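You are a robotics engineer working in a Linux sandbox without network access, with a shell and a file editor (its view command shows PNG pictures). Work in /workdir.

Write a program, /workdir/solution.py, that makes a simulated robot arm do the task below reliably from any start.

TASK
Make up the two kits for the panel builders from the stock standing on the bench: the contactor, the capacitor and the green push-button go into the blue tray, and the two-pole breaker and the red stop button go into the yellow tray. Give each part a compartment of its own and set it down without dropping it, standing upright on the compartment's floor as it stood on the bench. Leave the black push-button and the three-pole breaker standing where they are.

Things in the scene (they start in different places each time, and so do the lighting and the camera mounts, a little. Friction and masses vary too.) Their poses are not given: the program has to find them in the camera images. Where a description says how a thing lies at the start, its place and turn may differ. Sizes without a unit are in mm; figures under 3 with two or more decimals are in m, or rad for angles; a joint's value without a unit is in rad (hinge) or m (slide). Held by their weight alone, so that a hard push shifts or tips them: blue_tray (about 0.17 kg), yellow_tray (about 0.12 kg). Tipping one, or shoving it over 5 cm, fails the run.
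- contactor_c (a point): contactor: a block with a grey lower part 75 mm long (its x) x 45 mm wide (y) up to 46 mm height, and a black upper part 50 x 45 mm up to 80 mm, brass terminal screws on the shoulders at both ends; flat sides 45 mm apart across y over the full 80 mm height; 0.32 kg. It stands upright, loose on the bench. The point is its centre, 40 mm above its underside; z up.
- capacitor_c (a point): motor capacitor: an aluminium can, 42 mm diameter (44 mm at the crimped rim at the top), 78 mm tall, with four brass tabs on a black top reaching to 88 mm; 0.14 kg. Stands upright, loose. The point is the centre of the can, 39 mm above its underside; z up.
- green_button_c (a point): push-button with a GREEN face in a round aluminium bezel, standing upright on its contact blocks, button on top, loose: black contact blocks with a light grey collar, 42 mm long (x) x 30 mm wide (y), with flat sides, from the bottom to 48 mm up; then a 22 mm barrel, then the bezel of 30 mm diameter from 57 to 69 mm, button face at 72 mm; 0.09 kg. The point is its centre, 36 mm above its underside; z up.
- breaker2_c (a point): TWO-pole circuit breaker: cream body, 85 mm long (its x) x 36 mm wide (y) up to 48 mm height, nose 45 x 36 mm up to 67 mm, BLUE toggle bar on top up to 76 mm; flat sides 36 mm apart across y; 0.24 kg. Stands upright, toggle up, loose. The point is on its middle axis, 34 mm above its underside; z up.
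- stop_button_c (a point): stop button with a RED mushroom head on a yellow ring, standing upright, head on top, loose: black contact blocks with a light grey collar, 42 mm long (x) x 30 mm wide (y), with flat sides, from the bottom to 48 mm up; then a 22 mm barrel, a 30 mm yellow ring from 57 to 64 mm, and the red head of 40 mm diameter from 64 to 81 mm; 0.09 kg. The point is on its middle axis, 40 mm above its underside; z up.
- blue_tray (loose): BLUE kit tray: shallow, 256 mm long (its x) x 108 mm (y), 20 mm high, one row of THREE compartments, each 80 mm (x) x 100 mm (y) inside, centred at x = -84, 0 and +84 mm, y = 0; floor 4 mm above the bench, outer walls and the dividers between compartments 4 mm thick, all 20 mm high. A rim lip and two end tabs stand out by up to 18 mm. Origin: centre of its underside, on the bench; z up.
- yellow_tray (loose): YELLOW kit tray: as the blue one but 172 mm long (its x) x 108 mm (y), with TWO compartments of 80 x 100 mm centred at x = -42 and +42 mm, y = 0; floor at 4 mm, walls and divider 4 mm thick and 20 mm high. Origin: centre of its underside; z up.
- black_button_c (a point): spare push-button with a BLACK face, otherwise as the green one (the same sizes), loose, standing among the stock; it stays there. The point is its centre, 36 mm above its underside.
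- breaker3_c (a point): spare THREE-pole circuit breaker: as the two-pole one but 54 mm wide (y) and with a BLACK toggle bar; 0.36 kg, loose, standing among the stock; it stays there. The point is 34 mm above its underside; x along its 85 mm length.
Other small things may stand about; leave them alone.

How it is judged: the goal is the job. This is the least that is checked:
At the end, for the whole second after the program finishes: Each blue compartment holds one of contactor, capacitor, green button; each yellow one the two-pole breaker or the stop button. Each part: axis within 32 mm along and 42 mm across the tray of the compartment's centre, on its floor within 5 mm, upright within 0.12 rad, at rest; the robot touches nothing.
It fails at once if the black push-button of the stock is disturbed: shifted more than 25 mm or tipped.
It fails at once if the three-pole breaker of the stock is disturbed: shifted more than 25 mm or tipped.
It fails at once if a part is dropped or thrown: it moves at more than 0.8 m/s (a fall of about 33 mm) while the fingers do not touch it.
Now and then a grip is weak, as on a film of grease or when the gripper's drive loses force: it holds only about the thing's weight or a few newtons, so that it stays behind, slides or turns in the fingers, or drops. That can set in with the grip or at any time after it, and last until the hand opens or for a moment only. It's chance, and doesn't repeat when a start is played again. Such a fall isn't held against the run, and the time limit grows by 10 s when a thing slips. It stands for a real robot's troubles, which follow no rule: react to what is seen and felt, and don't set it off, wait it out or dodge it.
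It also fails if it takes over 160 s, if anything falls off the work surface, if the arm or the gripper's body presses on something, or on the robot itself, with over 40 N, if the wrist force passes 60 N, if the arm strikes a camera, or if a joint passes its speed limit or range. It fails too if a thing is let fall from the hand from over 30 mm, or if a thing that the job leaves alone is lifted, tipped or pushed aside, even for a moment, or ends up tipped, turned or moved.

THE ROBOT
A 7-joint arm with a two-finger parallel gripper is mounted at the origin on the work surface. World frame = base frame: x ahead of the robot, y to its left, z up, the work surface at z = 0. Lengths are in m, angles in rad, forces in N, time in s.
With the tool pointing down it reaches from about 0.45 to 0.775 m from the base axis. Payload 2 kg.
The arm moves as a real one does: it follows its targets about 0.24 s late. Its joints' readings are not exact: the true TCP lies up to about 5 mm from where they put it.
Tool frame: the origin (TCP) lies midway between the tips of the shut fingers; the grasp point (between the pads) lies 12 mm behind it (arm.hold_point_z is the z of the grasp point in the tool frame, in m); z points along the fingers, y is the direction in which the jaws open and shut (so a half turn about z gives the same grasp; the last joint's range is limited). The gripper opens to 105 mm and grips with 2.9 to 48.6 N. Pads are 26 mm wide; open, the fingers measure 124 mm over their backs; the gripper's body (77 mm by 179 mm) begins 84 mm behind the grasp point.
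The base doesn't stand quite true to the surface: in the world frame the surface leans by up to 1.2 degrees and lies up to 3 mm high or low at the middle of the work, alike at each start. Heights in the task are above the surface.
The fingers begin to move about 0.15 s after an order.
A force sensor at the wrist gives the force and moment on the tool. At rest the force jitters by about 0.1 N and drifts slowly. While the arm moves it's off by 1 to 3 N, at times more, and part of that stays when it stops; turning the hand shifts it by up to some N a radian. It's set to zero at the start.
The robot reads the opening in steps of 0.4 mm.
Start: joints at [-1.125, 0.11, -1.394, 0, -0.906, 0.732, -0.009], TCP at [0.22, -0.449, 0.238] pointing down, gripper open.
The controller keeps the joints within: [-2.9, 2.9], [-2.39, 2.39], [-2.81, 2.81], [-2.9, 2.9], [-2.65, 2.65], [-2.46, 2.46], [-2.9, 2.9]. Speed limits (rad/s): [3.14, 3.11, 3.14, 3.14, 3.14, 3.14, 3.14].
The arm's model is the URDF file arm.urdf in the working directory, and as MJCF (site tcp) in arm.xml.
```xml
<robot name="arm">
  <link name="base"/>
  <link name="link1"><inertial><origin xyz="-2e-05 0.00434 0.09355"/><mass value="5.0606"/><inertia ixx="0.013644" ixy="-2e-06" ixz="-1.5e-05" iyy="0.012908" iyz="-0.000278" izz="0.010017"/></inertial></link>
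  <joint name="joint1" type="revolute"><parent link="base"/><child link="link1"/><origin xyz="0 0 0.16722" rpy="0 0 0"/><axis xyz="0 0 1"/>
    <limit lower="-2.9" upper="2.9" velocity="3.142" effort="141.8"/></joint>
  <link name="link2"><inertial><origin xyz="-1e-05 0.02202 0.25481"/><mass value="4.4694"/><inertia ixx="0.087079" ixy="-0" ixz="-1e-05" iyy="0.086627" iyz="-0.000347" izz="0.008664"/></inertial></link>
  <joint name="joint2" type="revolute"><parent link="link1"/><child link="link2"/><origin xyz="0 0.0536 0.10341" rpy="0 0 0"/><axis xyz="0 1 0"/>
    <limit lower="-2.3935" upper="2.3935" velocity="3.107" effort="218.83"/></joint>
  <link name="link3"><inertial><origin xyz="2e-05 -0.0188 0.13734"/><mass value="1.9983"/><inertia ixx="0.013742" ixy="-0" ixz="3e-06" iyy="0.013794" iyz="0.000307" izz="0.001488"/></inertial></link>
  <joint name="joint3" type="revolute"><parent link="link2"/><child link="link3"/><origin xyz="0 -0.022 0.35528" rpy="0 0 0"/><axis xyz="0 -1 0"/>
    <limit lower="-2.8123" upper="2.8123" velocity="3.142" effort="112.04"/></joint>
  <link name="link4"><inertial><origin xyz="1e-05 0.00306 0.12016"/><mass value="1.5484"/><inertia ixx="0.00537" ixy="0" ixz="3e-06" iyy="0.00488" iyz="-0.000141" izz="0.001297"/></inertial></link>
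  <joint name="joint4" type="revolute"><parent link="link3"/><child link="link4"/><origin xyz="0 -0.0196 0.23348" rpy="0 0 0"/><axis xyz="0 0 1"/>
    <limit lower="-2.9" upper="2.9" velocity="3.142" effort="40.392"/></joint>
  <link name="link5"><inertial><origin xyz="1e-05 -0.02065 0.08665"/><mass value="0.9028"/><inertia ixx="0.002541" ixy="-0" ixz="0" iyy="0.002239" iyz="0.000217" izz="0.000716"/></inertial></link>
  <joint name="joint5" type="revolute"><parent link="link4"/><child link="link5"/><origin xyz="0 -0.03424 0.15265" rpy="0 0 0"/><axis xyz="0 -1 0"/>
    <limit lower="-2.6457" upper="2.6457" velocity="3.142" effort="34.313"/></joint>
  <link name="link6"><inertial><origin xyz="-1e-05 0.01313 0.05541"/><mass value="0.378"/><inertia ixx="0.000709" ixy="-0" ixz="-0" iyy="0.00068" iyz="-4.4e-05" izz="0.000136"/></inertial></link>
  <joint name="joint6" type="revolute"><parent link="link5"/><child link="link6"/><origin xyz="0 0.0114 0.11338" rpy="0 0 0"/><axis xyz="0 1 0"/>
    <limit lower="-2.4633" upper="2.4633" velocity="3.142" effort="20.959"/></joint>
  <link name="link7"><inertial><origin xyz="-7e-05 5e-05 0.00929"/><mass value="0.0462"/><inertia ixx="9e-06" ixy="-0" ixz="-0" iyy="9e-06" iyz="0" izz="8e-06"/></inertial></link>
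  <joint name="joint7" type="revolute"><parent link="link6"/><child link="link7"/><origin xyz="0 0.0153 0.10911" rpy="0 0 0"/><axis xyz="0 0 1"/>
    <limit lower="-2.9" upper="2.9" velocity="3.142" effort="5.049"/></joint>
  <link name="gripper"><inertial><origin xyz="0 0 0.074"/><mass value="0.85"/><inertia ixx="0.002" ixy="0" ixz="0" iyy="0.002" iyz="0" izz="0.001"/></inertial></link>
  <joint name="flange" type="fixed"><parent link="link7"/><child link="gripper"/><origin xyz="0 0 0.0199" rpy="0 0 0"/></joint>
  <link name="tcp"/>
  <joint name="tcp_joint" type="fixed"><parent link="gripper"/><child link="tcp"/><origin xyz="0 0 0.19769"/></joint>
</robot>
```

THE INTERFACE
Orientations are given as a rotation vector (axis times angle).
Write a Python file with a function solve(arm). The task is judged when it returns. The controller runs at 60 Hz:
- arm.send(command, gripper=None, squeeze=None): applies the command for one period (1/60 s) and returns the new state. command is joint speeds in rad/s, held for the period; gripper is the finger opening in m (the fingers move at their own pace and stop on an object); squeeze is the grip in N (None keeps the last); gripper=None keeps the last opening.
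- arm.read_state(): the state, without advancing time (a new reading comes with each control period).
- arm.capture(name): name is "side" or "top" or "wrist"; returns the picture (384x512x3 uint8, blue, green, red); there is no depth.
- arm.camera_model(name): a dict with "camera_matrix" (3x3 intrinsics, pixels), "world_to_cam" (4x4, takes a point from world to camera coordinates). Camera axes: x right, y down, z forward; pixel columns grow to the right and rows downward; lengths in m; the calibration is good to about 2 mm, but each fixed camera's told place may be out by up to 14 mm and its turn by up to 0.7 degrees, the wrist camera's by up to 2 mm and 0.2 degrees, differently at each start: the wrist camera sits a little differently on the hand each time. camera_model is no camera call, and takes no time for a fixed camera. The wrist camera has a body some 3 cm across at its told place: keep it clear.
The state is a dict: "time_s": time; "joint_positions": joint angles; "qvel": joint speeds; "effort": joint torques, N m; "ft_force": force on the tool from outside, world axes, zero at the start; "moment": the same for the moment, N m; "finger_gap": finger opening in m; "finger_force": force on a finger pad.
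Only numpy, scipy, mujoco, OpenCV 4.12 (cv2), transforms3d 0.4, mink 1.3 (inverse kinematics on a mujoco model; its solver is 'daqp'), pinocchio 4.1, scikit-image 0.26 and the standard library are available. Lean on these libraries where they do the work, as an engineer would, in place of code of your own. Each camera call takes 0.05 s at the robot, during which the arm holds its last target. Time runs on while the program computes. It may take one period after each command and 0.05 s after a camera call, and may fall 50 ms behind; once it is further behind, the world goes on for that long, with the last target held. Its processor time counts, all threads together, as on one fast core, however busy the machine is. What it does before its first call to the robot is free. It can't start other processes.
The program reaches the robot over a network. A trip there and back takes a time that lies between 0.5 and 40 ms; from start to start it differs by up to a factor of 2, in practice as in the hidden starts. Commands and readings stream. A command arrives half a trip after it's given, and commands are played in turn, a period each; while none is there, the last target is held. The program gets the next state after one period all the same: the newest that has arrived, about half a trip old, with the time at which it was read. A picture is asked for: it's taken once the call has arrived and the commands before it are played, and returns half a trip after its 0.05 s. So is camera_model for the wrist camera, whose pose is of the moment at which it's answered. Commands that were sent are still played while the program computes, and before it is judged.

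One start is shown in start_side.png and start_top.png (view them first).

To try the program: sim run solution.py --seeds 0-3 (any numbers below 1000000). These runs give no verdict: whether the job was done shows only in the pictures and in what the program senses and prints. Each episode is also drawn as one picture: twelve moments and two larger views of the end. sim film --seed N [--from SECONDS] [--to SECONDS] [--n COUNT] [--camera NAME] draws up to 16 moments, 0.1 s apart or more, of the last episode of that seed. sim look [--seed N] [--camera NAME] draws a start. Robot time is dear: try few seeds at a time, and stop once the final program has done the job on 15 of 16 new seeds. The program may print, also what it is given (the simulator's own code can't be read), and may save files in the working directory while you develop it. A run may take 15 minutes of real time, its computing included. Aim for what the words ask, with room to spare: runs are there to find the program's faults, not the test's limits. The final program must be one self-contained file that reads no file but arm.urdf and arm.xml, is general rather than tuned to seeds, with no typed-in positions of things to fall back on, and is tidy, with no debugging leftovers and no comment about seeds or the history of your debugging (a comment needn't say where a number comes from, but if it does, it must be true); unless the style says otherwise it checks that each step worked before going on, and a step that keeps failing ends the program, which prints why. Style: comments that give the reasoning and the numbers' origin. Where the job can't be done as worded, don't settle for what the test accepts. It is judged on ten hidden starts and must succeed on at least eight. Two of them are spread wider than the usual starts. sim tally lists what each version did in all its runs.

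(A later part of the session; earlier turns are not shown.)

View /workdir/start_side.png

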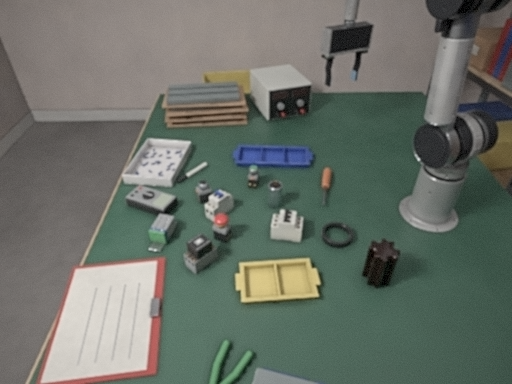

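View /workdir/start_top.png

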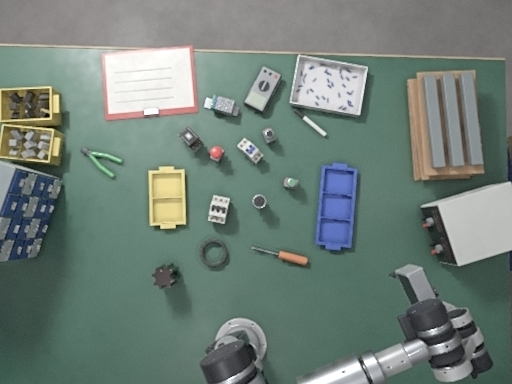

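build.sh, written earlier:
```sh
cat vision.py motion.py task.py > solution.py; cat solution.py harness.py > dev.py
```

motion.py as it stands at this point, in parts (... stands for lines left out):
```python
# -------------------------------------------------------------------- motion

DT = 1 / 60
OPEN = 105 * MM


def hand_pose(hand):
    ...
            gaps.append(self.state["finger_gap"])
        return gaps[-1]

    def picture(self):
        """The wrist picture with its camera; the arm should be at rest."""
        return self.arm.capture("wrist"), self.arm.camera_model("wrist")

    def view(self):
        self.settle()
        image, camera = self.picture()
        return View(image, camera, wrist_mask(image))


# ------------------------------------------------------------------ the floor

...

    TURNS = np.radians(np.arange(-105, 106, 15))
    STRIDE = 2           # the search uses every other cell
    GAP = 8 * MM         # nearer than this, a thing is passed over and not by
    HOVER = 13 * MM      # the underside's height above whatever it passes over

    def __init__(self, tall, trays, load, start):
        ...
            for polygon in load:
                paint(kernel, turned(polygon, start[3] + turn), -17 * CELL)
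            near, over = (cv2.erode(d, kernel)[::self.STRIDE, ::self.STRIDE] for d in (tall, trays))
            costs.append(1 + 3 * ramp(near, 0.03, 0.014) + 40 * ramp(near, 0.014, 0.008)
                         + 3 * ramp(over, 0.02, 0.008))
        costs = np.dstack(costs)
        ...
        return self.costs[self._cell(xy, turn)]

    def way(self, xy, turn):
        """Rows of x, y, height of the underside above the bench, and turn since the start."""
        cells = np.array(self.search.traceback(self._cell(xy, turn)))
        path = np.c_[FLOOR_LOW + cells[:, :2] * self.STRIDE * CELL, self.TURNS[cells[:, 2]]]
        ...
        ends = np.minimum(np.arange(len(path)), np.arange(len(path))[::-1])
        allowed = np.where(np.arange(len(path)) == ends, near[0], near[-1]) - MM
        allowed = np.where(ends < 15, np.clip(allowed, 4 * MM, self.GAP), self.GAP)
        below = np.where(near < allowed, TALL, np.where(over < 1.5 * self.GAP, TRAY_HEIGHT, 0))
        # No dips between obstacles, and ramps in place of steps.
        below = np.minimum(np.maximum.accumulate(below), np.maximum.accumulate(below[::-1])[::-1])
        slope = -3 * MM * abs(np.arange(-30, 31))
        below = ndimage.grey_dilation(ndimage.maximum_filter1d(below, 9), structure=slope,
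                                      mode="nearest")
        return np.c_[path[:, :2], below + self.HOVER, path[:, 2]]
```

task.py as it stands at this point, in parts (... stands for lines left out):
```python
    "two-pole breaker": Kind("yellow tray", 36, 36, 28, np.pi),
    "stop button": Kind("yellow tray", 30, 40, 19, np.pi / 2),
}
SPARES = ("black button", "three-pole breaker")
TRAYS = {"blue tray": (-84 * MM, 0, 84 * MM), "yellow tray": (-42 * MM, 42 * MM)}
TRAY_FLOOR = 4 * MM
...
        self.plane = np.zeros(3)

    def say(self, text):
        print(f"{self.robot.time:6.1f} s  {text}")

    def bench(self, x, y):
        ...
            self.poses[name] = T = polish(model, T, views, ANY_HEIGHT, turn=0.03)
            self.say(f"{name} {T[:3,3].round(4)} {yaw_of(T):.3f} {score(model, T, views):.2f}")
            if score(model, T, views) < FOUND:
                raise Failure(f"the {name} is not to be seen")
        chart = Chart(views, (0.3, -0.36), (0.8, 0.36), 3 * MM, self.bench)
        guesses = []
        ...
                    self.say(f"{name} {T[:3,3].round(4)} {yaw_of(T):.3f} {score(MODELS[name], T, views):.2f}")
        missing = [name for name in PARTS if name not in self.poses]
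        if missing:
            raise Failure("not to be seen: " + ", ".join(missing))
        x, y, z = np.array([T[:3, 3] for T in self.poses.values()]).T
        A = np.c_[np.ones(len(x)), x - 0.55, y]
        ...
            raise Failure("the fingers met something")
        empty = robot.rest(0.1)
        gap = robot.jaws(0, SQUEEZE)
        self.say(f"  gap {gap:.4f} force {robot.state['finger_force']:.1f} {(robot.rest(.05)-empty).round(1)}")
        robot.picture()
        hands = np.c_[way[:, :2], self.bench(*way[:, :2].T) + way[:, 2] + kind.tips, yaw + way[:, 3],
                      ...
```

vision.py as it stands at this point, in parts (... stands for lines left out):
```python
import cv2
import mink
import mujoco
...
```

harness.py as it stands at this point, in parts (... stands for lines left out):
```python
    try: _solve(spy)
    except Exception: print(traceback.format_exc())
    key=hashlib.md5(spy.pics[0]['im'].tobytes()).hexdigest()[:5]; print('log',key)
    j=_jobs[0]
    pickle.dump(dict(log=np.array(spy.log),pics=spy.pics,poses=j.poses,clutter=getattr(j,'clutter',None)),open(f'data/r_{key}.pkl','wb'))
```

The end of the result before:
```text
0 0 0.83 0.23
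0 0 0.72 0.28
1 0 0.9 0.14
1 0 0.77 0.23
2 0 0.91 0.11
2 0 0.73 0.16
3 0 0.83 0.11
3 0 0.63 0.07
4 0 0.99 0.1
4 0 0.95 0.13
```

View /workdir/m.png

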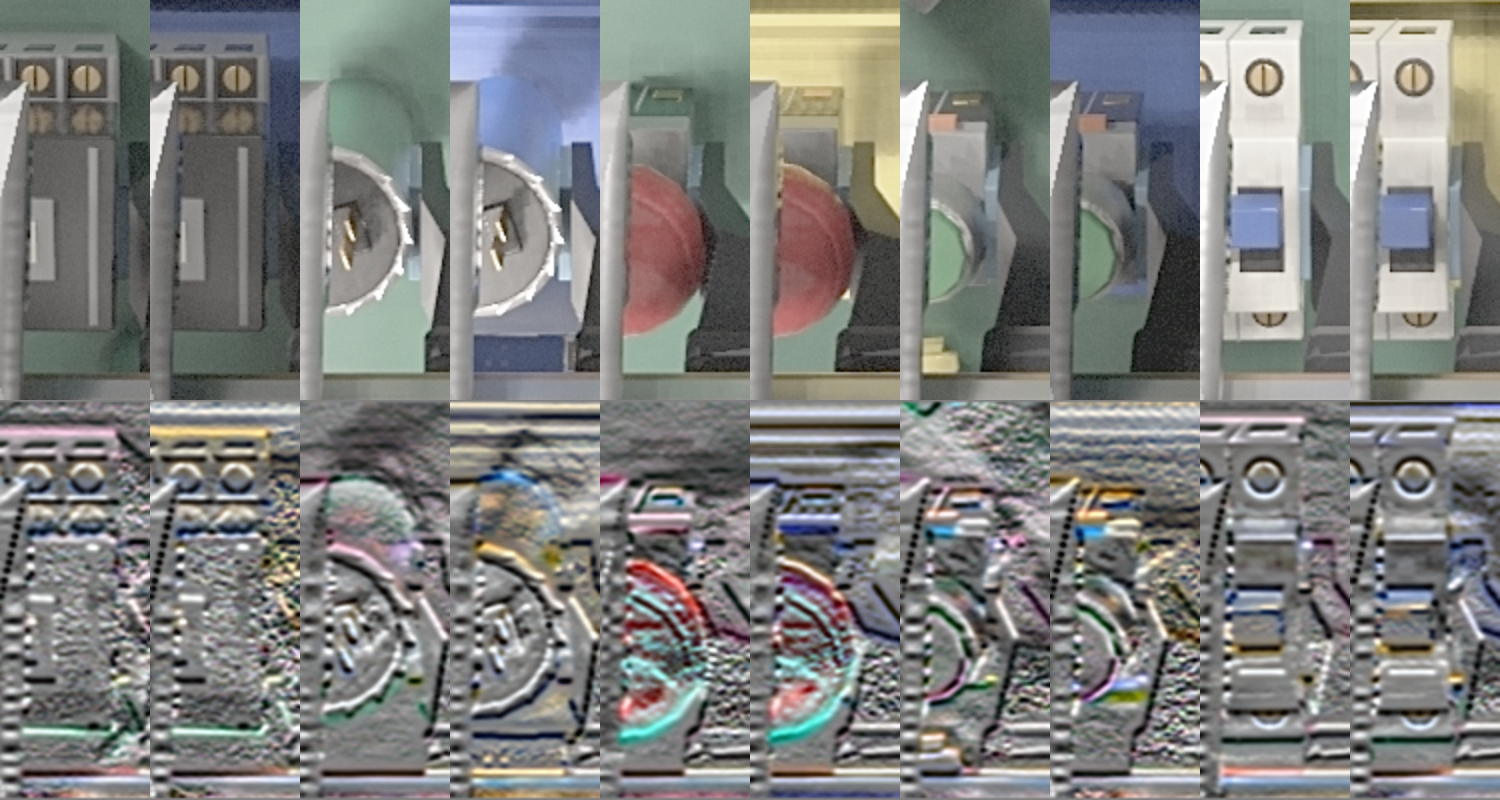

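```bash
cd /workdir; python - <<'E'
s=open('motion.py').read()
def rep(a,b):
    global s
    assert s.count(a)==1,a
    s=s.replace(a,b)
rep("OPEN = 105 * MM\n","")
rep('''    def picture(self):
        """The wrist picture with its camera; the arm should be at rest."""
        return self.arm.capture("wrist"), self.arm.camera_model("wrist")

    def view(self):
        self.settle()
        image, camera = self.picture()
        return View(image, camera, wrist_mask(image))
''','''    def view(self):
        """A wrist view, taken at rest because picture and camera pose are not of one moment."""
        self.settle()
        image = self.arm.capture("wrist")
        return View(image, self.arm.camera_model("wrist"), wrist_mask(image))
''')
rep("GAP = 8 * MM ","GAP = 10 * MM")
rep("3 * ramp(near, 0.03, 0.014) + 40 * ramp(near, 0.014, 0.008)","3 * ramp(near, 0.035, 0.017) + 40 * ramp(near, 0.017, 0.011)")
rep("HOVER = 13 * MM ","HOVER = 12 * MM ")
rep("over < 1.5 * self.GAP","over < self.GAP")
rep('''"""Rows of x, y, height of the underside above the bench, and turn since the start."""''','''"""Rows of x, y, the underside's height above the bench and the turn since the start;
        and for each row whether the part could be set down there."""''')
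rep("        return np.c_[path[:, :2], below + self.HOVER, path[:, 2]]\n","""        free = (near > 0.8 * self.GAP) & (over > 0.5 * self.GAP)
        free[[0, -1]] = True
        return np.c_[path[:, :2], below + self.HOVER, path[:, 2]], free
""")
open('motion.py','w').write(s)
E
cat > task.py <<'E'


# ------------------------------------------------------------------- the grip

SQUEEZE = 35  # N: over ten times the heaviest part's weight


class Grip(NamedTuple):
    """A way of taking a part from above."""
    width: float             # of the part between the pads
    girth: float             # of what the open jaws have to pass on the way down
    tips: float              # height of the fingertips above the part's underside
    turn: float = 0.0        # of the hand against the part
    stands: tuple = (ACROSS,)  # yaws of the hand against the tray that suit a compartment


class Part(NamedTuple):
    tray: str
    weight: float
    grips: tuple


# The pads are centred 12 mm above the tips. That is put at or just above each part's centre, so
# that it hangs upright even in a weak grip; the tips then also stay above the trays' walls.
# Contactor and breaker stand with their length along a compartment's longer side. The stop
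# button is held lower, for its head to clear the fingers where they step outwards; the jaws then
# need the compartment's longer side. Beside a tray's rim it has to be taken higher, by its ends.
EITHER = (ACROSS, 0)
PARTS = {
    "contactor": Part("blue tray", 3.1, (Grip(45 * MM, 45 * MM, 32 * MM),)),
    "capacitor": Part("blue tray", 1.4, tuple(Grip(42 * MM, 44 * MM, 32 * MM, turn, EITHER)
                                              for turn in np.arange(12) * np.pi / 12)),
    "green button": Part("blue tray", 0.9, (Grip(30 * MM, 30 * MM, 25 * MM, 0, EITHER),)),
    "two-pole breaker": Part("yellow tray", 2.4, (Grip(36 * MM, 36 * MM, 28 * MM),)),
    "stop button": Part("yellow tray", 0.9, (Grip(30 * MM, 40 * MM, 14 * MM, 0, (0,)),
                                             Grip(42 * MM, 46 * MM, 25 * MM, ACROSS, EITHER))),
}


class Hold:
    """Watches a part in the hand by touch and by sight. Made just after the jaws have shut."""

    def __init__(self, robot, weight):
        self.robot, self.weight = robot, weight
        self.gap = robot.state["finger_gap"]
        self.strip = self._strip()
        self.tare()

    def tare(self):
        self.force = self.robot.rest(0.15)
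        self.recent = deque([np.zeros(3)] * 12, maxlen=12)

    def _strip(self):
        """Level edges in the strip of the wrist picture, between the camera's bracket and the
        right finger, that the held part fills. They are scaled so that lighting hardly counts."""
        strip = self.robot.arm.capture("wrist")[150:330, 214:250].astype(np.float32)
        slope = cv2.Sobel(np.log(cv2.GaussianBlur(strip, (0, 0), 1) + 15), -1, 0, 1, scale=1 / 8)
        contrast = cv2.GaussianBlur((slope * slope).sum(2), (0, 0), 2.5) + 0.02 ** 2
        return (slope / np.sqrt(contrast)[..., None])[:, 8:-8]

    def looks_moved(self):
        """Sliding or turning shifts the part along the strip, about a pixel per millimetre."""
        match = cv2.matchTemplate(self._strip(), self.strip[40:165], cv2.TM_CCOEFF_NORMED)[:, 0]
        still = match[37:44].max()
        DEBUG.append((self.robot.time, match.argmax() - 40, still, match.max()))
        return still < max(0.2, match.max() - 0.05)

    def feels_loose(self):
        state = self.robot.state
        return (abs(state["finger_gap"] - self.gap) > 2 * MM
                or state["finger_force"] < 0.3 * SQUEEZE)

    def feels_wrong(self):
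        """To be asked every period. The force jitters by some 0.4 N on the move, so a loss of
        weight is judged over 0.2 s; a knock is larger and is judged at once."""
        self.recent.append(self.robot.force - self.force)
        recent = np.array(self.recent)
        return (self.feels_loose() or recent[:, 2].mean() > 0.4 + 0.3 * self.weight
                or np.linalg.norm(recent[-2:].mean(0)) > 4.5)


# -------------------------------------------------------------------- the job

SPARES = ("black button", "three-pole breaker")
TRAYS = {"blue tray": (-84 * MM, 0, 84 * MM), "yellow tray": (-42 * MM, 42 * MM)}
TRAY_FLOOR = 4 * MM
SAFE = 135 * MM    # the empty hand travels with its tips this high, well above TALL
FOUND = 0.25       # true fits score 0.35 to 0.7 in the survey's views, chance ones about 0.1 to 0.25
ATTEMPTS = 4
DEBUG = []


class Failure(Exception):
    """The job cannot go on."""


class Setback(Exception):
    """A step did not work; the part has to be found again and can be tried anew."""


class Plan(NamedTuple):
    cost: float
    name: str
    grip: Grip
    opening: float
    compartment: int
    turn: float
    router: Router


class Job:
    def __init__(self, arm):
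        self.robot = Robot(arm)
        self.poses = {}            # of trays and parts, by name
        self.placed = {}           # name: (tray, compartment)
        self.plane = np.zeros(3)   # the bench: height in mid-reach, slopes along x and y
        self.clutter = None

    def say(self, text):
        print(f"{self.robot.time:6.1f} s  {text}")

    def bench(self, x, y):
        return self.plane[0] + self.plane[1] * (x - 0.55) + self.plane[2] * y

    def compartment(self, tray, index):
        return self.poses[tray] @ pose([TRAYS[tray][index], 0, TRAY_FLOOR])

    # ---- looking

    def look_from(self, xy, height, yaw):
        """A view with the camera, which sits 66 mm ahead of the TCP and 24 mm aside, above xy."""
        tcp = xy + turned(np.array([0.066, -0.024]), yaw)
        tcp *= np.clip(np.linalg.norm(tcp), 0.36, 0.76) / np.linalg.norm(tcp)
        ground = self.bench(*tcp)
        self.robot.travel(np.r_[tcp, ground + height, yaw, 0], ground + SAFE)
        return self.robot.view()

    def survey(self):
        """Find the trays roughly in the top picture, then everything in ten wrist views: two of
        each tray and six that cover the reach between them."""
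        arm = self.robot.arm
        image = arm.capture("top")
        top = View(image, arm.camera_model("top"), np.ones(image.shape[:2], bool))
        chart = Chart([top], FLOOR_LOW, FLOOR_HIGH, 5 * MM, self.bench)
        for name in TRAYS:
            self.poses[name] = chart.candidates(MODELS[name], np.eye(4),
                                                np.arange(0, np.pi, np.pi / 36), 1)[0]
        right, left = sorted((self.poses[name][:2, 3] for name in TRAYS), key=lambda p: p[1])
        middle = (right[1] + left[1]) / 2
        sweep = [np.array([x, middle + y]) for x, y in
                 [(0.66, -0.09), (0.55, -0.09), (0.43, -0.09), (0.43, 0.09), (0.55, 0.09), (0.66, 0.09)]]
        spots = [right + [-0.06, 0.03], right + [0.04, 0.03], *sweep,
                 left + [0.04, -0.03], left + [-0.06, -0.03]]
        views = [self.look_from(spot, 0.28, np.pi) for spot in spots]
        for name in TRAYS:
            if not self.find_tray(name, views):
                raise Failure(f"the {name} is not to be seen")
        self.find_stock(views)
        missing = [name for name in PARTS if name not in self.poses]
        if missing:
            self.say("looking again for: " + ", ".join(missing))
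            views += [self.look_from(spot * [1.2, 1.5] - [0.13, 0], 0.24, 0.75 * np.pi)
                      for spot in sweep[::-1]]
            self.find_stock(views)
        missing = [name for name in PARTS if name not in self.poses]
        if missing:
            raise Failure("not to be seen: " + ", ".join(missing))
        x, y, z = np.array([T[:3, 3] for T in self.poses.values()]).T
        A = np.c_[np.ones(len(x)), x - 0.55, y]
        self.plane = np.linalg.solve(A.T @ A + np.diag([0, 0.01, 0.01]), A.T @ z)
        self.map_clutter(views)
        for n,T in self.poses.items(): self.say(f"{n} {T[:3,3].round(4)} {yaw_of(T):.3f} {score(MODELS[n], T, views):.2f}")  #DBG

    def find_tray(self, name, views):
        model, T = MODELS[name], self.poses[name]
        chart = Chart(views, T[:2, 3] - 0.2, T[:2, 3] + 0.2, 3 * MM, self.bench)
        T = chart.candidates(model, np.eye(4), yaw_of(T) + np.arange(-0.24, 0.25, 0.03), 1)[0]
        T = polish(model, T, views, ANY_HEIGHT, turn=0.03)
        if score(model, T, views) < FOUND:
            return False
        self.poses[name] = T
        return True

    def is_taken(self, T, name):
        return any(np.linalg.norm(T[:2, 3] - P[:2, 3]) < 30 * MM
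                   for other, P in self.poses.items() if other not in TRAYS and other != name)

    def find_stock(self, views):
        """The surest match is taken first, so that a part's place is not given to its look-alike.
        A spare that is not found is still kept clear of, as clutter."""
        chart = Chart(views, (0.28, -0.38), (0.82, 0.38), 3 * MM, self.bench)
        guesses = []
        for name in (*PARTS, *SPARES):
            if name not in self.poses:
                model = MODELS[name]
                for T in chart.candidates(model, np.eye(4), np.arange(0, np.pi, np.pi / 12), 4):
                    T = fit(model, T, views, ANY_HEIGHT)
                    guesses.append((score(model, T, views), name, T))
        for value, name, T in sorted(guesses, key=lambda guess: -guess[0]):
            if name not in self.poses and value > 0.7 * FOUND and not self.is_taken(T, name):
                T = polish(MODELS[name], T, views, ANY_HEIGHT)
                if score(MODELS[name], T, views) > FOUND:
                    self.poses[name] = T

    def map_clutter(self, views):
        """Whatever is neither a known thing nor bench in some view is clutter, taken to be tall."""
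        ground = Chart(views, FLOOR_LOW, FLOOR_HIGH, CELL, self.bench).ground
        free = 0
        for view in views:
            pixels = cv2.perspectiveTransform(ground + np.float32([0, 0, 10 * MM]), view.P)
            free = np.maximum(free, sample(view.mask * view.colours[..., BENCH], pixels))
        known = distance_to(floor_grid(outline(MODELS[n], T) for n, T in self.poses.items()))
        clutter = ((free < 100) & (known > 14 * MM)).astype(np.uint8)
        self.clutter = cv2.morphologyEx(clutter, cv2.MORPH_OPEN, np.ones((3, 3)))

    def find_again(self, name):
        """Look for a part around where it was left, and for the trays it may have nudged."""
        xy, model = self.poses[name][:2, 3], MODELS[name]
        yaw = self.robot.hand[3]
        views = [self.look_from(xy + turned(np.array(offset), yaw), 0.19, yaw)
                 for offset in [(0.03, -0.06), (-0.03, 0), (0.03, 0.06)]]
        for tray in TRAYS:
            if np.linalg.norm(self.poses[tray][:2, 3] - xy) < 0.17:
                self.refit_tray(tray, views, shift=10 * MM)
        chart = Chart(views, xy - 0.15, xy + 0.15, 3 * MM, self.bench)
        fits = [polish(model, T, views, ANY_HEIGHT)
                for T in chart.candidates(model, np.eye(4), np.arange(0, np.pi, np.pi / 12), 3)
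                if not self.is_taken(T, name)]
        T = max(fits, key=lambda F: score(model, F, views), default=None)
        if T is not None: self.say(f"  again {T[:3,3].round(4)} {score(model,T,views):.2f} tilt {tilt_of(fit(model, T, views, FREE)):.3f}")  #DBG
        if T is None or score(model, T, views) < FOUND:
            raise Failure(f"the {name} no longer stands upright where it was left")
        self.poses[name] = T
        self.book(name, T, views)

    def refit_tray(self, tray, views, shift=3 * MM):
        T = polish(MODELS[tray], self.poses[tray], views, ON_BENCH, shift, turn=0.03)
        self.say(f"  tray {((T[:3,3]-self.poses[tray][:3,3])*1e3).round(1)} {score(MODELS[tray],T,views):.2f}")  #DBG
        if score(MODELS[tray], T, views) > FOUND:
            self.poses[tray] = T

    def book(self, name, T, views):
        """Count the part as placed if it stands upright within the walls of a free compartment."""
        model, tray = MODELS[name], PARTS[name].tray
        free = fit(model, T, views, FREE)
        for index in range(len(TRAYS[tray])):
            inside = np.linalg.inv(self.compartment(tray, index))
            foot = apply(inside @ T, model.prisms[0].corners)
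            if abs(foot[:, 0]).max() < 0.06: self.say(f"  book {((inside@T)[:3,3]*1e3).round(1)} {((inside@free)[:3,3]*1e3).round(1)} tilt {tilt_of(free):.3f} score {score(model,T,views):.2f}")  #DBG
            # 3 mm is allowed for the error of sight. On a wall a part would lean by 0.19 rad
            # or more, or stand 16 mm high.
            if ((abs(foot[:, :2]) < [43 * MM, 53 * MM]).all() and tilt_of(free) < 0.1
                    and (inside @ T)[2, 3] < 10 * MM and score(model, T, views) > FOUND
                    and (tray, index) not in self.placed.values()):
                self.placed[name] = (tray, index)
                self.say(f"the {name} stands in the {tray}, compartment {index + 1}")

    # ---- planning

    def obstacles(self, but):
        """Distances to what stands tall, and to the trays' rims."""
        tall = floor_grid(outline(MODELS[name], T) for name, T in self.poses.items()
                          if name not in TRAYS and name != but)
        rims = floor_grid(apply(self.poses[name], wall.corners[:4])[:, :2]
                          for name in TRAYS for wall in MODELS[name].prisms if wall.edges)
        return distance_to(tall | self.clutter), distance_to(rims)

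    def plan(self, name):
        """The grip with the most room for the fingers, and the compartment with the best way."""
        part, T = PARTS[name], self.poses[name]
        xy, tray_yaw = T[:2, 3], yaw_of(self.poses[part.tray])
        tall, rims = self.obstacles(name)
        options = []
        for rank, grip in enumerate(part.grips):
            yaw = yaw_of(T) + grip.turn
            near = np.minimum(tall, rims) if grip.tips < TRAY_HEIGHT + 4 * MM else tall
            for spare in np.arange(5, 13) * MM:
                room = clearance(near, fingers_outline(grip.girth + 2 * spare), xy, yaw)
                liking = (-abs(wrap(yaw - tray_yaw, ACROSS)) * MM if name == "capacitor"
                          else -rank * 4 * MM)
                options.append((min(room, spare) + 0.1 * min(room, 0.02) + liking, room, spare, grip))
        _, room, spare, grip = max(options)
        yaw = yaw_of(T) + grip.turn
        load = [outline(MODELS[name], pose(0, -grip.turn)), *fingers_outline(grip.width)]
        router = Router(tall, rims, load, np.r_[xy, 0, yaw])
        cost, index, turn = min(
            (router.cost(self.compartment(part.tray, index)[:2, 3], turn), index, turn)
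            for index in range(len(TRAYS[part.tray]))
            if (part.tray, index) not in self.placed.values()
            for turn in wrap(tray_yaw + np.array(grip.stands) - yaw, np.pi))
        # A part that is hemmed in waits until its neighbours have gone.
        cost += 3000 * ramp(room, 8 * MM, 0)
        return Plan(cost, name, grip, grip.girth + 2 * spare, index, turn, router)

    # ---- handling

    def move(self, plan):
        robot, name, grip = self.robot, plan.name, plan.grip
        tray = PARTS[name].tray
        way, free = plan.router.way(self.compartment(tray, plan.compartment)[:2, 3], plan.turn)
        # A half turn gives the same grip: take the one that keeps the last joint off its stops.
        yaw = max(plan.router.start[3] % np.pi + np.arange(-1, 3) * np.pi,
                  key=lambda a: min(yaw_room(way + [0, 0, 0, a]), 0.5) - 0.02 * abs(a - robot.hand[3]))
        self.say(f"{name}: cost {plan.cost:.0f} open {plan.opening:.3f} w {grip.width} yaw {yaw:.2f} turn {plan.turn:.2f} top {way[:,2].max():.3f} len {len(way)*2} yawroom {yaw_room(way + [0, 0, 0, yaw]):.2f}")  #DBG
        hold = self.pick(plan, yaw)
        hands = np.c_[way[:, :2], self.bench(*way[:, :2].T) + way[:, 2] + grip.tips,
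                      yaw + way[:, 3], np.zeros(len(way))]
        # The way begins where the close look put the part, not where the survey did.
        shift = robot.hand - hands[0]
        hands += np.outer(ramp(np.arange(len(hands)), 40, 0), shift * [1, 1, 0, 1, 0])
        try:
            self.carry(hold, hands, free)
            self.aim(plan, hold)
        except Setback:
            self.lower(plan, hold)
            self.release(plan)
            raise
        self.put(plan, hold)
        self.release(plan)
        self.inspect(name)

    def pick(self, plan, yaw):
        """Look at the part with the hand turned as it will be to take it, then take it."""
        robot, name, grip = self.robot, plan.name, plan.grip
        model, T = MODELS[name], self.poses[name]
        robot.rest(DT, gripper=plan.opening, squeeze=SQUEEZE)
        views = [self.look_from(T[:2, 3] + turned(np.array([0, 0.024]), yaw), SAFE, yaw)]
        seen = polish(model, T, views, ON_BENCH, turn=0.1)
        self.say(f"  close look {((seen[:3,3]-T[:3,3])*1e3).round(1)} {wrap(yaw_of(seen)-yaw_of(T)):.3f} {score(model,seen,views):.2f}")  #DBG
        if score(model, seen, views) > FOUND:
            T = seen
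        elif plan.name not in self.doubted:
            self.doubted.add(name)
            raise Setback("it is not quite where it was seen")
        if name != "capacitor":
            yaw += wrap(yaw_of(T) + grip.turn - yaw, np.pi)
        robot.line(np.r_[T[:2, 3], T[2, 3] + TALL + 15 * MM, yaw, 0], 0.3)
        robot.settle(3 * MM)
        empty = robot.rest(0.05)

        def pressed():
            return robot.force[2] - empty[2] > 5

        if not (robot.line(robot.at_height(T[2, 3] + grip.tips), 0.12, 0.5, pressed)
                and robot.settle(stop=pressed)):
            raise Setback("the fingers met something on the way down")
        gap = robot.jaws(0, SQUEEZE)
        self.say(f"  gap {gap:.4f} force {robot.state['finger_force']:.1f}")  #DBG
        if abs(gap - grip.width) > 5 * MM:
            robot.jaws(plan.opening)
            raise Setback(f"the jaws shut to {gap / MM:.0f} mm")
        return Hold(robot, PARTS[name].weight)

    def carry(self, hold, hands, free):
        """Lift the part and take it along `hands`. If the grip gives, end with a Setback at the
        nearest of the `free` places, where it can be set down."""
        robot = self.robot
        robot.line(robot.at_height(min(hands[0, 2], robot.hand[2] + Router.HOVER)), 0.08, 0.4)
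        robot.settle()
        hold.tare()
        if hold.feels_loose() or hold.looks_moved():
            raise Setback("it did not come up with the hand")
        periods = itertools.count(1)

        def alarm():
            return hold.feels_wrong() or (next(periods) % 30 == 0 and hold.looks_moved())

        at = 0
        for _ in range(6):
            if robot.follow(timed([robot.hand, *hands[at:]], 0.13, 0.3, 0.08, 4 * MM), alarm):
                if robot.settle(stop=alarm):
                    return
            at = np.linalg.norm((hands - robot.hand) * [1, 1, 0, 0.08, 0], axis=1).argmin()
            before = hold.force
            hold.tare()
            self.say(f"  alarm at {at}/{len(hands)} df {(hold.force-before).round(2)} gap {robot.state['finger_gap']:.4f} ff {robot.state['finger_force']:.1f} {np.round(DEBUG[-1],2)}")  #DBG
            if hold.feels_loose() or hold.looks_moved() or np.linalg.norm(hold.force - before) > 4.5:
                break
        places = np.flatnonzero(free)
        to = places[abs(places - at).argmin()]
        if to != at and robot.state["finger_gap"] > 15 * MM:
            rest = hands[np.linspace(at, to, abs(to - at) + 1).round().astype(int)]
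            rest[:, 2] = np.maximum(rest[:, 2], robot.hand[2])
            robot.follow(timed([robot.hand, *rest], 0.08, 0.3, 0.08, 4 * MM),
                         lambda: np.linalg.norm(robot.force - hold.force) > 6)
            robot.settle()
        raise Setback("it slipped on the way")

    def aim(self, plan, hold):
        """Centre the part over its compartment by a view from here. The camera's error is the same
        as at the close look before the pick, so the two cancel."""
        robot, tray = self.robot, PARTS[plan.name].tray
        self.refit_tray(tray, [robot.view()])
        goal = self.compartment(tray, plan.compartment)
        yaw = robot.hand[3] + wrap(yaw_of(goal) - robot.hand[3], ACROSS)
        robot.line(np.r_[goal[:2, 3], robot.hand[2], yaw, 0], 0.05, 0.4)
        if hold.feels_loose() or hold.looks_moved():
            raise Setback("it slipped above the tray")

    def lower(self, plan, hold):
        """Lower the part until it is felt to stand; returns how high its underside is then,
        above the bench, if it has not moved in the hand."""
        robot = self.robot
        ground = self.bench(*robot.hand[:2]) + plan.grip.tips
        if robot.state["finger_gap"] > 15 * MM:
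            hanging = robot.rest(0.1)[2]
            # Low enough to be felt through a grip that holds no more than the part's weight.
            limit = 0.7 + 0.7 * hold.weight
            recent = deque([0.0] * 3, maxlen=3)

            def touched():
                recent.append(robot.force[2] - hanging)
                return np.mean(recent) > limit

            # The arm is stiff and late, so the stretch in which the floor can be is taken slowly.
            for height, speed in ((14 * MM, 0.04), (-6 * MM, 0.013), (-6 * MM, 0.013)):
                if robot.hand[2] > ground + height + 0.1 * MM:
                    arrived = robot.line(robot.at_height(ground + height), speed, 0.4, touched)
                    if not arrived and robot.rest(0.1)[2] - hanging > 0.6 * limit:
                        break
            self.say(f"  down {1e3*(robot.tcp()[2,3]-ground):.1f} f {robot.force[2]-hanging:.1f} gap {robot.state['finger_gap']:.4f} ff {robot.state['finger_force']:.1f}")  #DBG
        return robot.tcp()[2, 3] - ground

    def put(self, plan, hold):
        """Lower the part into its compartment; if it lands on a wall, lift it and aim again."""
        robot = self.robot
        above = robot.hand.copy()
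        for _ in range(ATTEMPTS):
            halfway_up_the_wall = (TRAY_FLOOR + TRAY_HEIGHT) / 2 + 2 * MM
            if self.lower(plan, hold) < halfway_up_the_wall or hold.looks_moved():
                return
            self.say(f"the {plan.name} met a wall")
            robot.line(above, 0.05, 0.4)
            try:
                self.aim(plan, hold)
            except Setback:
                self.lower(plan, hold)
                return
        raise Failure(f"the {plan.name} does not go into its compartment")

    def release(self, plan):
        """Open as far as the neighbours allow and rise."""
        robot, grip = self.robot, plan.grip
        xy, yaw = robot.hand[:2], robot.hand[3]
        room = clearance(plan.router.tall, fingers_outline(grip.girth), xy, yaw)
        robot.jaws(grip.girth + 2 * np.clip(room / 2, 4 * MM, 8 * MM))
        self.poses[plan.name] = pose([*xy, self.bench(*xy)], yaw - grip.turn)

    def inspect(self, name):
        """Two views from either side tell whether the part stands on the floor and upright."""
        model, T, yaw = MODELS[name], self.poses[name], self.robot.hand[3]
        views = [self.look_from(T[:2, 3] + turned(np.array([0, side]), yaw), SAFE, yaw)
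                 for side in (0.05, -0.04)]
        self.refit_tray(PARTS[name].tray, views)
        T[2, 3] += TRAY_FLOOR
        self.poses[name] = T = polish(model, T, views, ANY_HEIGHT)
        self.book(name, T, views)
        if name not in self.placed:
            raise Setback("it does not stand right in its compartment")

    def run(self):
        self.doubted = set()
        self.survey()
        setbacks = dict.fromkeys(PARTS, 0)
        while len(self.placed) < len(PARTS):
            plan = min((self.plan(name) for name in PARTS if name not in self.placed),
                       key=lambda plan: plan.cost)
            try:
                self.move(plan)
            except Setback as setback:
                self.say(f"the {plan.name}: {setback}")
                self.find_again(plan.name)
                setbacks[plan.name] += 1
                if plan.name not in self.placed and setbacks[plan.name] == ATTEMPTS:
                    raise Failure(f"the {plan.name} was tried {ATTEMPTS} times") from setback
        self.say("both kits are made up")


def solve(arm):
    try:
        Job(arm).run()
    except Failure as failure:
        print("Gave up:", failure)
E
sed -i 's/^import cv2$/import itertools\nfrom collections import deque\nfrom typing import NamedTuple\n\nimport cv2/; s/^MM = 1e-3/MM = 1e-3\nACROSS = np.pi \/ 2/' vision.py
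sed -i "s/^    j=_jobs\[0\]/    j=_jobs[0]; D=np.array(DEBUG); print('strip min still',D[:,2].min().round(2),'shifted',D[abs(D[:,1])>1].round(2).tolist()[:12])/" harness.py
sh build.sh; sim run dev.py --seeds 15,2,19
```

```text
seed 15: stopped at 134.66 s: the program stopped with an error, or used up its computing time (134.66 s, 10.16 s of it while the program computed)
  peaks (forces smoothed over 0.04 s; joint_speed as a share of its limit): {'wrist_N': 13.38, 'joint_speed': 0.46}
  printed:
    Traceback (most recent call last):
      File "/workdir/dev.py", line 1236, in solve
        pickle.dump(dict(log=np.array(spy.log),pics=spy.pics,poses=j.poses,clutter=getattr(j,'clutter',None)),open(f'data/r_{key}.pkl','wb'))
        ~~~~~~~~~~~^^^^^^^^^^^^^^^^^^^^^^^^^^^^^^^^^^^^^^^^^^^^^^^^^^^^^^^^^^^^^^^^^^^^^^^^^^^^^^^^^^^^^^^^^^^^^^^^^^^^^^^^^^^^^^^^^^^^^^^^^^
    OSError: [Errno 27] File too large
      13.7 s  blue tray [ 0.5191  0.3389 -0.0009] 3.015 0.75
      13.7 s  yellow tray [ 0.5437 -0.2787  0.0059] -0.048 0.70
      13.7 s  contactor [ 0.5794 -0.0348  0.0088] 2.212 0.47
      13.7 s  capacitor [ 0.4879 -0.1732  0.0067] 2.396 0.46
      13.7 s  green button [0.5886 0.0937 0.0077] 0.315 0.43
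      13.7 s  three-pole breaker [ 0.5788 -0.1343  0.0065] -0.136 0.43
      13.7 s  black button [ 0.7011 -0.1026  0.0086] 2.067 0.42
      13.7 s  two-pole breaker [0.4925 0.1276 0.003 ] 0.052 0.40
      13.7 s  stop button [0.538  0.2269 0.0009] 0.220 0.34
      13.7 s  green button: cost 77 open 0.054 w 0.03 yaw 3.46 turn -0.44 top 0.032 len 264 yawroom 2.27
      19.7 s    close look [ 1.3 -2.   0. ] 0.027 0.55
      22.6 s    gap 0.0298 force 35.0
      28.2 s    tray [ 2.8 -0.1  0. ] 0.85
      30.0 s    down 7.9 f 8.9 gap 0.0298 ff 35.0
      33.1 s    tray [-0.2  0.2 -0. ] 0.73
      33.1 s    book [ 0.7 -1.  -1.8] [ 0.8 -1.4 -1.8] tilt 0.010 score 0.51
      33.1 s  the green button stands in the blue tray, compartment 1
      33.1 s  two-pole breaker: cost 118 open 0.060 w 0.036000000000000004 yaw 3.19 turn 1.47 top 0.032 len 610 yawroom 0.67
      35.5 s    close look [ 0.4 -1.8  0. ] 0.000 0.59
      38.3 s    gap 0.0357 force 34.9
      47.6 s    tray [ 1.7 -3.9 -0. ] 0.74
      49.8 s    down 3.5 f 3.8 gap 0.0361 ff 22.7
      52.9 s    tray [0.  0.3 0. ] 0.67
      52.9 s    book [-0.5  1.6 -3.3] [ 0.9  1.5 -3.5] tilt 0.025 score 0.39
      52.9 s  the two-pole breaker stands in the yellow tray, compartment 1
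      52.9 s  contactor: cost 102 open 0.069 w 0.045 yaw 5.35 turn -0.77 top 0.032 len 462 yawroom 0.63
      55.2 s    close look [ 3.2 -3.2  0. ] 0.011 0.60
      58.0 s    gap 0.0449 force 35.0
      65.3 s    tray [-0. -3.  0.] 0.67
      67.2 s    down 8.4 f 16.0 gap 0.0449 ff 35.0
      70.1 s    tray [-0.8 -0.4  0. ] 0.64
      70.1 s    book [ 0.9 -0.9 -1.3] [ 0.3 -0.5 -1.1] tilt 0.012 score 0.65
      70.1 s  the contactor stands in the blue tray, compartment 3
      70.1 s  capacitor: cost 152 open 0.068 w 0.042 yaw 4.23 turn -1.22 top 0.032 len 604 yawroom 1.47
      72.8 s    close look [ 0.4 -2.3  0. ] 0.026 0.46
      75.5 s    gap 0.0408 force 35.0
      77.5 s    alarm at 12/302 df [-0.32  0.46  0.06] gap 0.0408 ff 35.0 [77.12  0.    0.6   0.6 ]
      84.8 s    tray [0.8 3.2 0. ] 0.71
      86.9 s    down 5.2 f 3.3 gap 0.0412 ff 21.0
      89.9 s    tray [-0.  -0.1  0. ] 0.70
      89.9 s    book [ 0.6 -2.1 -3. ] [ 0.9 -1.2 -3. ] tilt 0.012 score 0.55
      89.9 s  the capacitor stands in the blue tray, compartment 2
      89.9 s  stop button: cost 188 open 0.070 w 0.042 yaw 1.79 turn 1.31 top 0.032 len 986 yawroom 1.15
      91.9 s    close look [ 4.8  0.  -0. ] 0.058 0.43
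      94.8 s    gap 0.0339 force 33.8
      95.4 s  the stop button: the jaws shut to 34 mm
      99.3 s    tray [1.3 1.6 0. ] 0.69
      99.3 s    again [ 0.5459  0.2237 -0.0037] 0.59 tilt 0.010
      99.3 s    book [ 21.9 505.5 -13.6] [ 22.4 505.1 -12.8] tilt 0.010 score 0.59
      99.3 s  stop button: cost 184 open 0.064 w 0.03 yaw 2.05 turn 1.05 top 0.032 len 958 yawroom 1.42
     101.2 s    close look [ 0.2 -0.2 -0. ] -0.016 0.59
     104.3 s    gap 0.0298 force 34.9
     106.5 s    down -2.7 f 0.2 gap 0.0298 ff 35.0
     107.0 s  the stop button: it did not come up with the hand
     111.0 s    tray [-0.5  0.   0. ] 0.70
     111.0 s    again [ 0.5472  0.2242 -0.0027] 0.59 tilt 0.023
     111.0 s    book [ 23.2 506.1 -12.6] [ 24.  505.1 -12.4] tilt 0.023 score 0.59
     111.0 s  stop button: cost 184 open 0.064 w 0.03 yaw 2.06 turn 1.04 top 0.032 len 960 yawroom 1.43
     113.0 s    close look [0.6 0.3 0. ] -0.020 0.60
     116.0 s    gap 0.0298 force 35.0
     118.5 s    alarm at 34/480 df [ 0.3  -0.67  0.55] gap 0.0298 ff 35.0 [118.18   0.     0.92   0.92]
     129.0 s    tray [-0.3  1.7  0. ] 0.83
     131.6 s    down -1.8 f 11.3 gap 0.0298 ff 35.0
     134.6 s    tray [-1.   0.9  0. ] 0.70
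     134.6 s    book [ 0.8  0.8 -3. ] [ 0.8  0.9 -3.7] tilt 0.004 score 0.59
     134.6 s  the stop button stands in the yellow tray, compartment 2
     134.6 s  both kits are made up
    log 2fc5c
    strip min still 0.31 shifted []
seed 2: ran (109.1 s, 7.02 s of it while the program computed)
  peaks (forces smoothed over 0.04 s; joint_speed as a share of its limit): {'wrist_N': 12.32, 'joint_speed': 0.61}
  printed:
      13.0 s  blue tray [ 0.547   0.2999 -0.0022] 3.027 0.68
      13.0 s  yellow tray [ 0.5321 -0.3182  0.0052] 3.009 0.72
      13.0 s  three-pole breaker [ 0.6125 -0.1984  0.0059] 0.120 0.55
      13.0 s  stop button [0.4663 0.1269 0.0027] 2.310 0.54
      13.0 s  capacitor [ 0.5487 -0.1297  0.0046] 2.213 0.54
      13.0 s  contactor [0.4203 0.0178 0.0046] 2.247 0.54
      13.0 s  green button [ 0.6299 -0.081   0.0071] -0.150 0.49
      13.0 s  two-pole breaker [0.6072 0.0036 0.0046] 0.392 0.44
      13.0 s  green button: cost 98 open 0.054 w 0.03 yaw 2.99 turn 0.04 top 0.032 len 472 yawroom 2.35
      18.1 s    close look [ 0.2 -0.2  0. ] -0.000 0.51
      20.8 s    gap 0.0298 force 35.0
      28.1 s    tray [ 1.1 -0.2  0. ] 0.75
      29.9 s    down 7.8 f 10.0 gap 0.0298 ff 35.0
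      33.0 s    tray [0.3 0.4 0. ] 0.71
      33.0 s    book [ 0.3  0.4 -0. ] [-1.3  1.1 -3. ] tilt 0.026 score 0.58
      33.0 s  the green button stands in the blue tray, compartment 1
      33.0 s  two-pole breaker: cost 111 open 0.060 w 0.036000000000000004 yaw 3.53 turn 1.05 top 0.032 len 452 yawroom 0.89
      35.6 s    close look [ 0.9 -1.6  0. ] 0.009 0.57
      38.5 s    gap 0.0357 force 34.9
      45.8 s    tray [ 4.3 -2.1  0. ] 0.62
      48.1 s    down 3.6 f 14.6 gap 0.0357 ff 34.9
      51.1 s    tray [0.2 0.  0. ] 0.63
      51.1 s    book [-1.4 -1.6 -3.3] [-2.7 -1.1 -3.1] tilt 0.022 score 0.44
      51.1 s  the two-pole breaker stands in the yellow tray, compartment 2
      51.1 s  capacitor: cost 106 open 0.068 w 0.042 yaw 4.57 turn 0.03 top 0.032 len 458 yawroom 1.24
      53.0 s    close look [ 4.2 -1.4  0. ] 0.047 0.59
      55.8 s    gap 0.0408 force 35.0
      62.4 s    tray [ 5.  -1.5  0. ] 0.80
      64.7 s    down 4.8 f 11.8 gap 0.0408 ff 35.0
      67.6 s    tray [-1.2 -0.2 -0. ] 0.70
      67.6 s    book [-1.6  0.  -2.5] [-2.5  1.1 -2.6] tilt 0.019 score 0.63
      67.6 s  the capacitor stands in the blue tray, compartment 2
      67.6 s  contactor: cost 136 open 0.069 w 0.045 yaw 5.39 turn -0.79 top 0.032 len 470 yawroom 0.69
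      69.8 s    close look [6.2 0.1 0. ] 0.005 0.59
      72.5 s    gap 0.0449 force 35.0
      79.9 s    tray [1.1 0.1 0. ] 0.70
      81.9 s    down 7.1 f 15.2 gap 0.0449 ff 35.0
      84.9 s    tray [-1.3 -0.3  0. ] 0.57
      84.9 s    book [-1.6 -0.9 -1.1] [-2.3 -0.3 -0.9] tilt 0.015 score 0.62
      84.9 s  the contactor stands in the blue tray, compartment 3
      84.9 s  stop button: cost 150 open 0.064 w 0.03 yaw 2.31 turn 0.70 top 0.032 len 890 yawroom 1.80
      87.5 s    close look [0.3 2.2 0. ] -0.019 0.60
      90.4 s    gap 0.0298 force 34.9
     101.0 s    alarm at 422/445 df [-0.02  1.25 -0.35] gap 0.0298 ff 34.9 [100.22   0.     0.8    0.8 ]
     102.2 s    tray [-3.9  1.   0. ] 0.76
     104.3 s    down 5.9 f 10.6 gap 0.0298 ff 34.9
     107.4 s    tray [-0.7  0.6  0. ] 0.68
     107.4 s    book [-1.1  1.  -3.5] [-1.5  1.1 -3.1] tilt 0.008 score 0.59
     107.4 s  the stop button stands in the yellow tray, compartment 1
     107.4 s  both kits are made up
    log a5541
    strip min still 0.34 shifted []
seed 19: stopped at 125.75 s: the program stopped with an error, or used up its computing time (125.75 s, 8.1 s of it while the program computed)
  peaks (forces smoothed over 0.04 s; joint_speed as a share of its limit): {'wrist_N': 14.67, 'joint_speed': 0.59}
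  printed:
    Traceback (most recent call last):
      File "/workdir/dev.py", line 1236, in solve
        pickle.dump(dict(log=np.array(spy.log),pics=spy.pics,poses=j.poses,clutter=getattr(j,'clutter',None)),open(f'data/r_{key}.pkl','wb'))
        ~~~~~~~~~~~^^^^^^^^^^^^^^^^^^^^^^^^^^^^^^^^^^^^^^^^^^^^^^^^^^^^^^^^^^^^^^^^^^^^^^^^^^^^^^^^^^^^^^^^^^^^^^^^^^^^^^^^^^^^^^^^^^^^^^^^^^
    OSError: [Errno 27] File too large
      13.9 s  blue tray [ 0.3969 -0.4213  0.0046] 3.008 0.63
      13.9 s  yellow tray [ 0.3769  0.3595 -0.0045] 0.020 0.76
      13.9 s  capacitor [ 0.4751 -0.0025  0.0021] 0.391 0.57
      13.9 s  contactor [0.6714 0.0788 0.0072] -0.018 0.54
      13.9 s  two-pole breaker [ 0.5756 -0.0263  0.0036] -0.013 0.51
      13.9 s  black button [0.5489 0.1251 0.004 ] 2.443 0.51
      13.9 s  stop button [ 0.462  -0.0932  0.0073] 0.395 0.52
      13.9 s  three-pole breaker [ 0.4137 -0.164   0.0051] 2.739 0.45
      13.9 s  green button [ 0.7031 -0.014   0.005 ] 1.078 0.43
      13.9 s  green button: cost 101 open 0.054 w 0.03 yaw 4.22 turn 0.36 top 0.032 len 522 yawroom 0.73
      20.0 s    close look [ 0.9 -2.1  0. ] -0.012 0.51
      22.8 s    gap 0.0298 force 35.0
      30.2 s    tray [ 0.9 -4.8  0. ] 0.78
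      32.5 s    down 2.8 f 10.8 gap 0.0298 ff 35.0
      35.6 s    tray [0.3 1.3 0. ] 0.72
      35.6 s    book [-0.2  0.6 -2. ] [-0.1  0.9 -2.5] tilt 0.007 score 0.45
      35.6 s  the green button stands in the blue tray, compartment 1
      35.6 s  stop button: cost 107 open 0.064 w 0.03 yaw 3.54 turn -0.37 top 0.032 len 522 yawroom 2.07
      38.4 s    close look [ 0.2 -0.3  0. ] 0.003 0.62
      41.4 s    gap 0.0298 force 33.5
      49.0 s    tray [1.  1.1 0. ] 0.83
      50.8 s    down 8.7 f 14.7 gap 0.0298 ff 33.3
      53.8 s    tray [ 0.2 -0.6  0. ] 0.67
      53.8 s    book [-1.6  0.4 -1.8] [-1.9  0.2 -1.6] tilt 0.012 score 0.57
      53.8 s  the stop button stands in the yellow tray, compartment 2
      53.8 s  capacitor: cost 109 open 0.068 w 0.042 yaw 3.01 turn -1.57 top 0.032 len 560 yawroom 1.90
      56.5 s    close look [ 0.3 -0.7  0. ] 0.047 0.60
      59.2 s    gap 0.0408 force 35.0
      67.5 s    alarm at 243/280 df [ 0.28 -1.38  0.15] gap 0.0408 ff 35.0 [66.87  0.    0.58  0.58]
      69.0 s    tray [0.6 2.8 0. ] 0.81
      71.2 s    down 3.4 f 12.7 gap 0.0408 ff 35.0
      74.2 s    tray [-0.6  0.9 -0. ] 0.64
      74.2 s    book [-0.4  1.3 -4.1] [-1.3  2.1 -4.3] tilt 0.017 score 0.52
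      74.2 s  the capacitor stands in the blue tray, compartment 2
      74.2 s  two-pole breaker: cost 115 open 0.060 w 0.036000000000000004 yaw 3.13 turn -1.54 top 0.032 len 534 yawroom 0.51
      76.6 s    close look [0.  0.4 0. ] 0.013 0.55
      79.5 s    gap 0.0357 force 35.0
      87.6 s    tray [2.  2.3 0. ] 0.75
      89.8 s    down 4.4 f 17.0 gap 0.0357 ff 35.0
      92.8 s    tray [-0.3 -0.8  0. ] 0.55
      92.8 s    book [ 0.4  1.4 -1.4] [-0.6  0.7 -1.3] tilt 0.020 score 0.45
      92.8 s  the two-pole breaker stands in the yellow tray, compartment 1
      92.8 s  contactor: cost 162 open 0.069 w 0.045 yaw 3.12 turn 1.46 top 0.032 len 726 yawroom 0.47
      95.3 s    close look [ 0.4 -1.4  0. ] -0.008 0.65
      98.0 s    gap 0.0449 force 35.0
     103.2 s    alarm at 137/363 df [-1.12 -1.36 -0.08] gap 0.0449 ff 35.0 [102.91 -21.     0.18   0.18]
     104.7 s    down 2.7 f 14.6 gap 0.0449 ff 34.9
     105.1 s  the contactor: it slipped on the way
     108.9 s    again [ 0.6166 -0.1482  0.0036] 0.61 tilt 0.017
     108.9 s  contactor: cost 131 open 0.069 w 0.045 yaw 4.15 turn 0.44 top 0.032 len 454 yawroom 0.49
     110.5 s    close look [-0.1  0.4  0. ] 0.010 0.66
     113.4 s    gap 0.0449 force 35.0
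     120.3 s    tray [ 0.4 -4.1  0. ] 0.63
     122.7 s    down 1.6 f 17.0 gap 0.0449 ff 35.0
     125.7 s    tray [-0.1  1.5  0. ] 0.56
     125.7 s    book [-0.7  2.1 -0.4] [-1.4  2.3 -0.2] tilt 0.013 score 0.58
     125.7 s  the contactor stands in the blue tray, compartment 3
     125.7 s  both kits are made up
    log 04b6a
    strip min still 0.17 shifted [[102.91, -21.0, 0.18, 0.18]]
seed 2 drawn, picture: /workdir/pics/film_12_2.png
seed 15 drawn, picture: /workdir/pics/film_12_15.png
seed 19 drawn, picture: /workdir/pics/film_12_19.png
3 run
```

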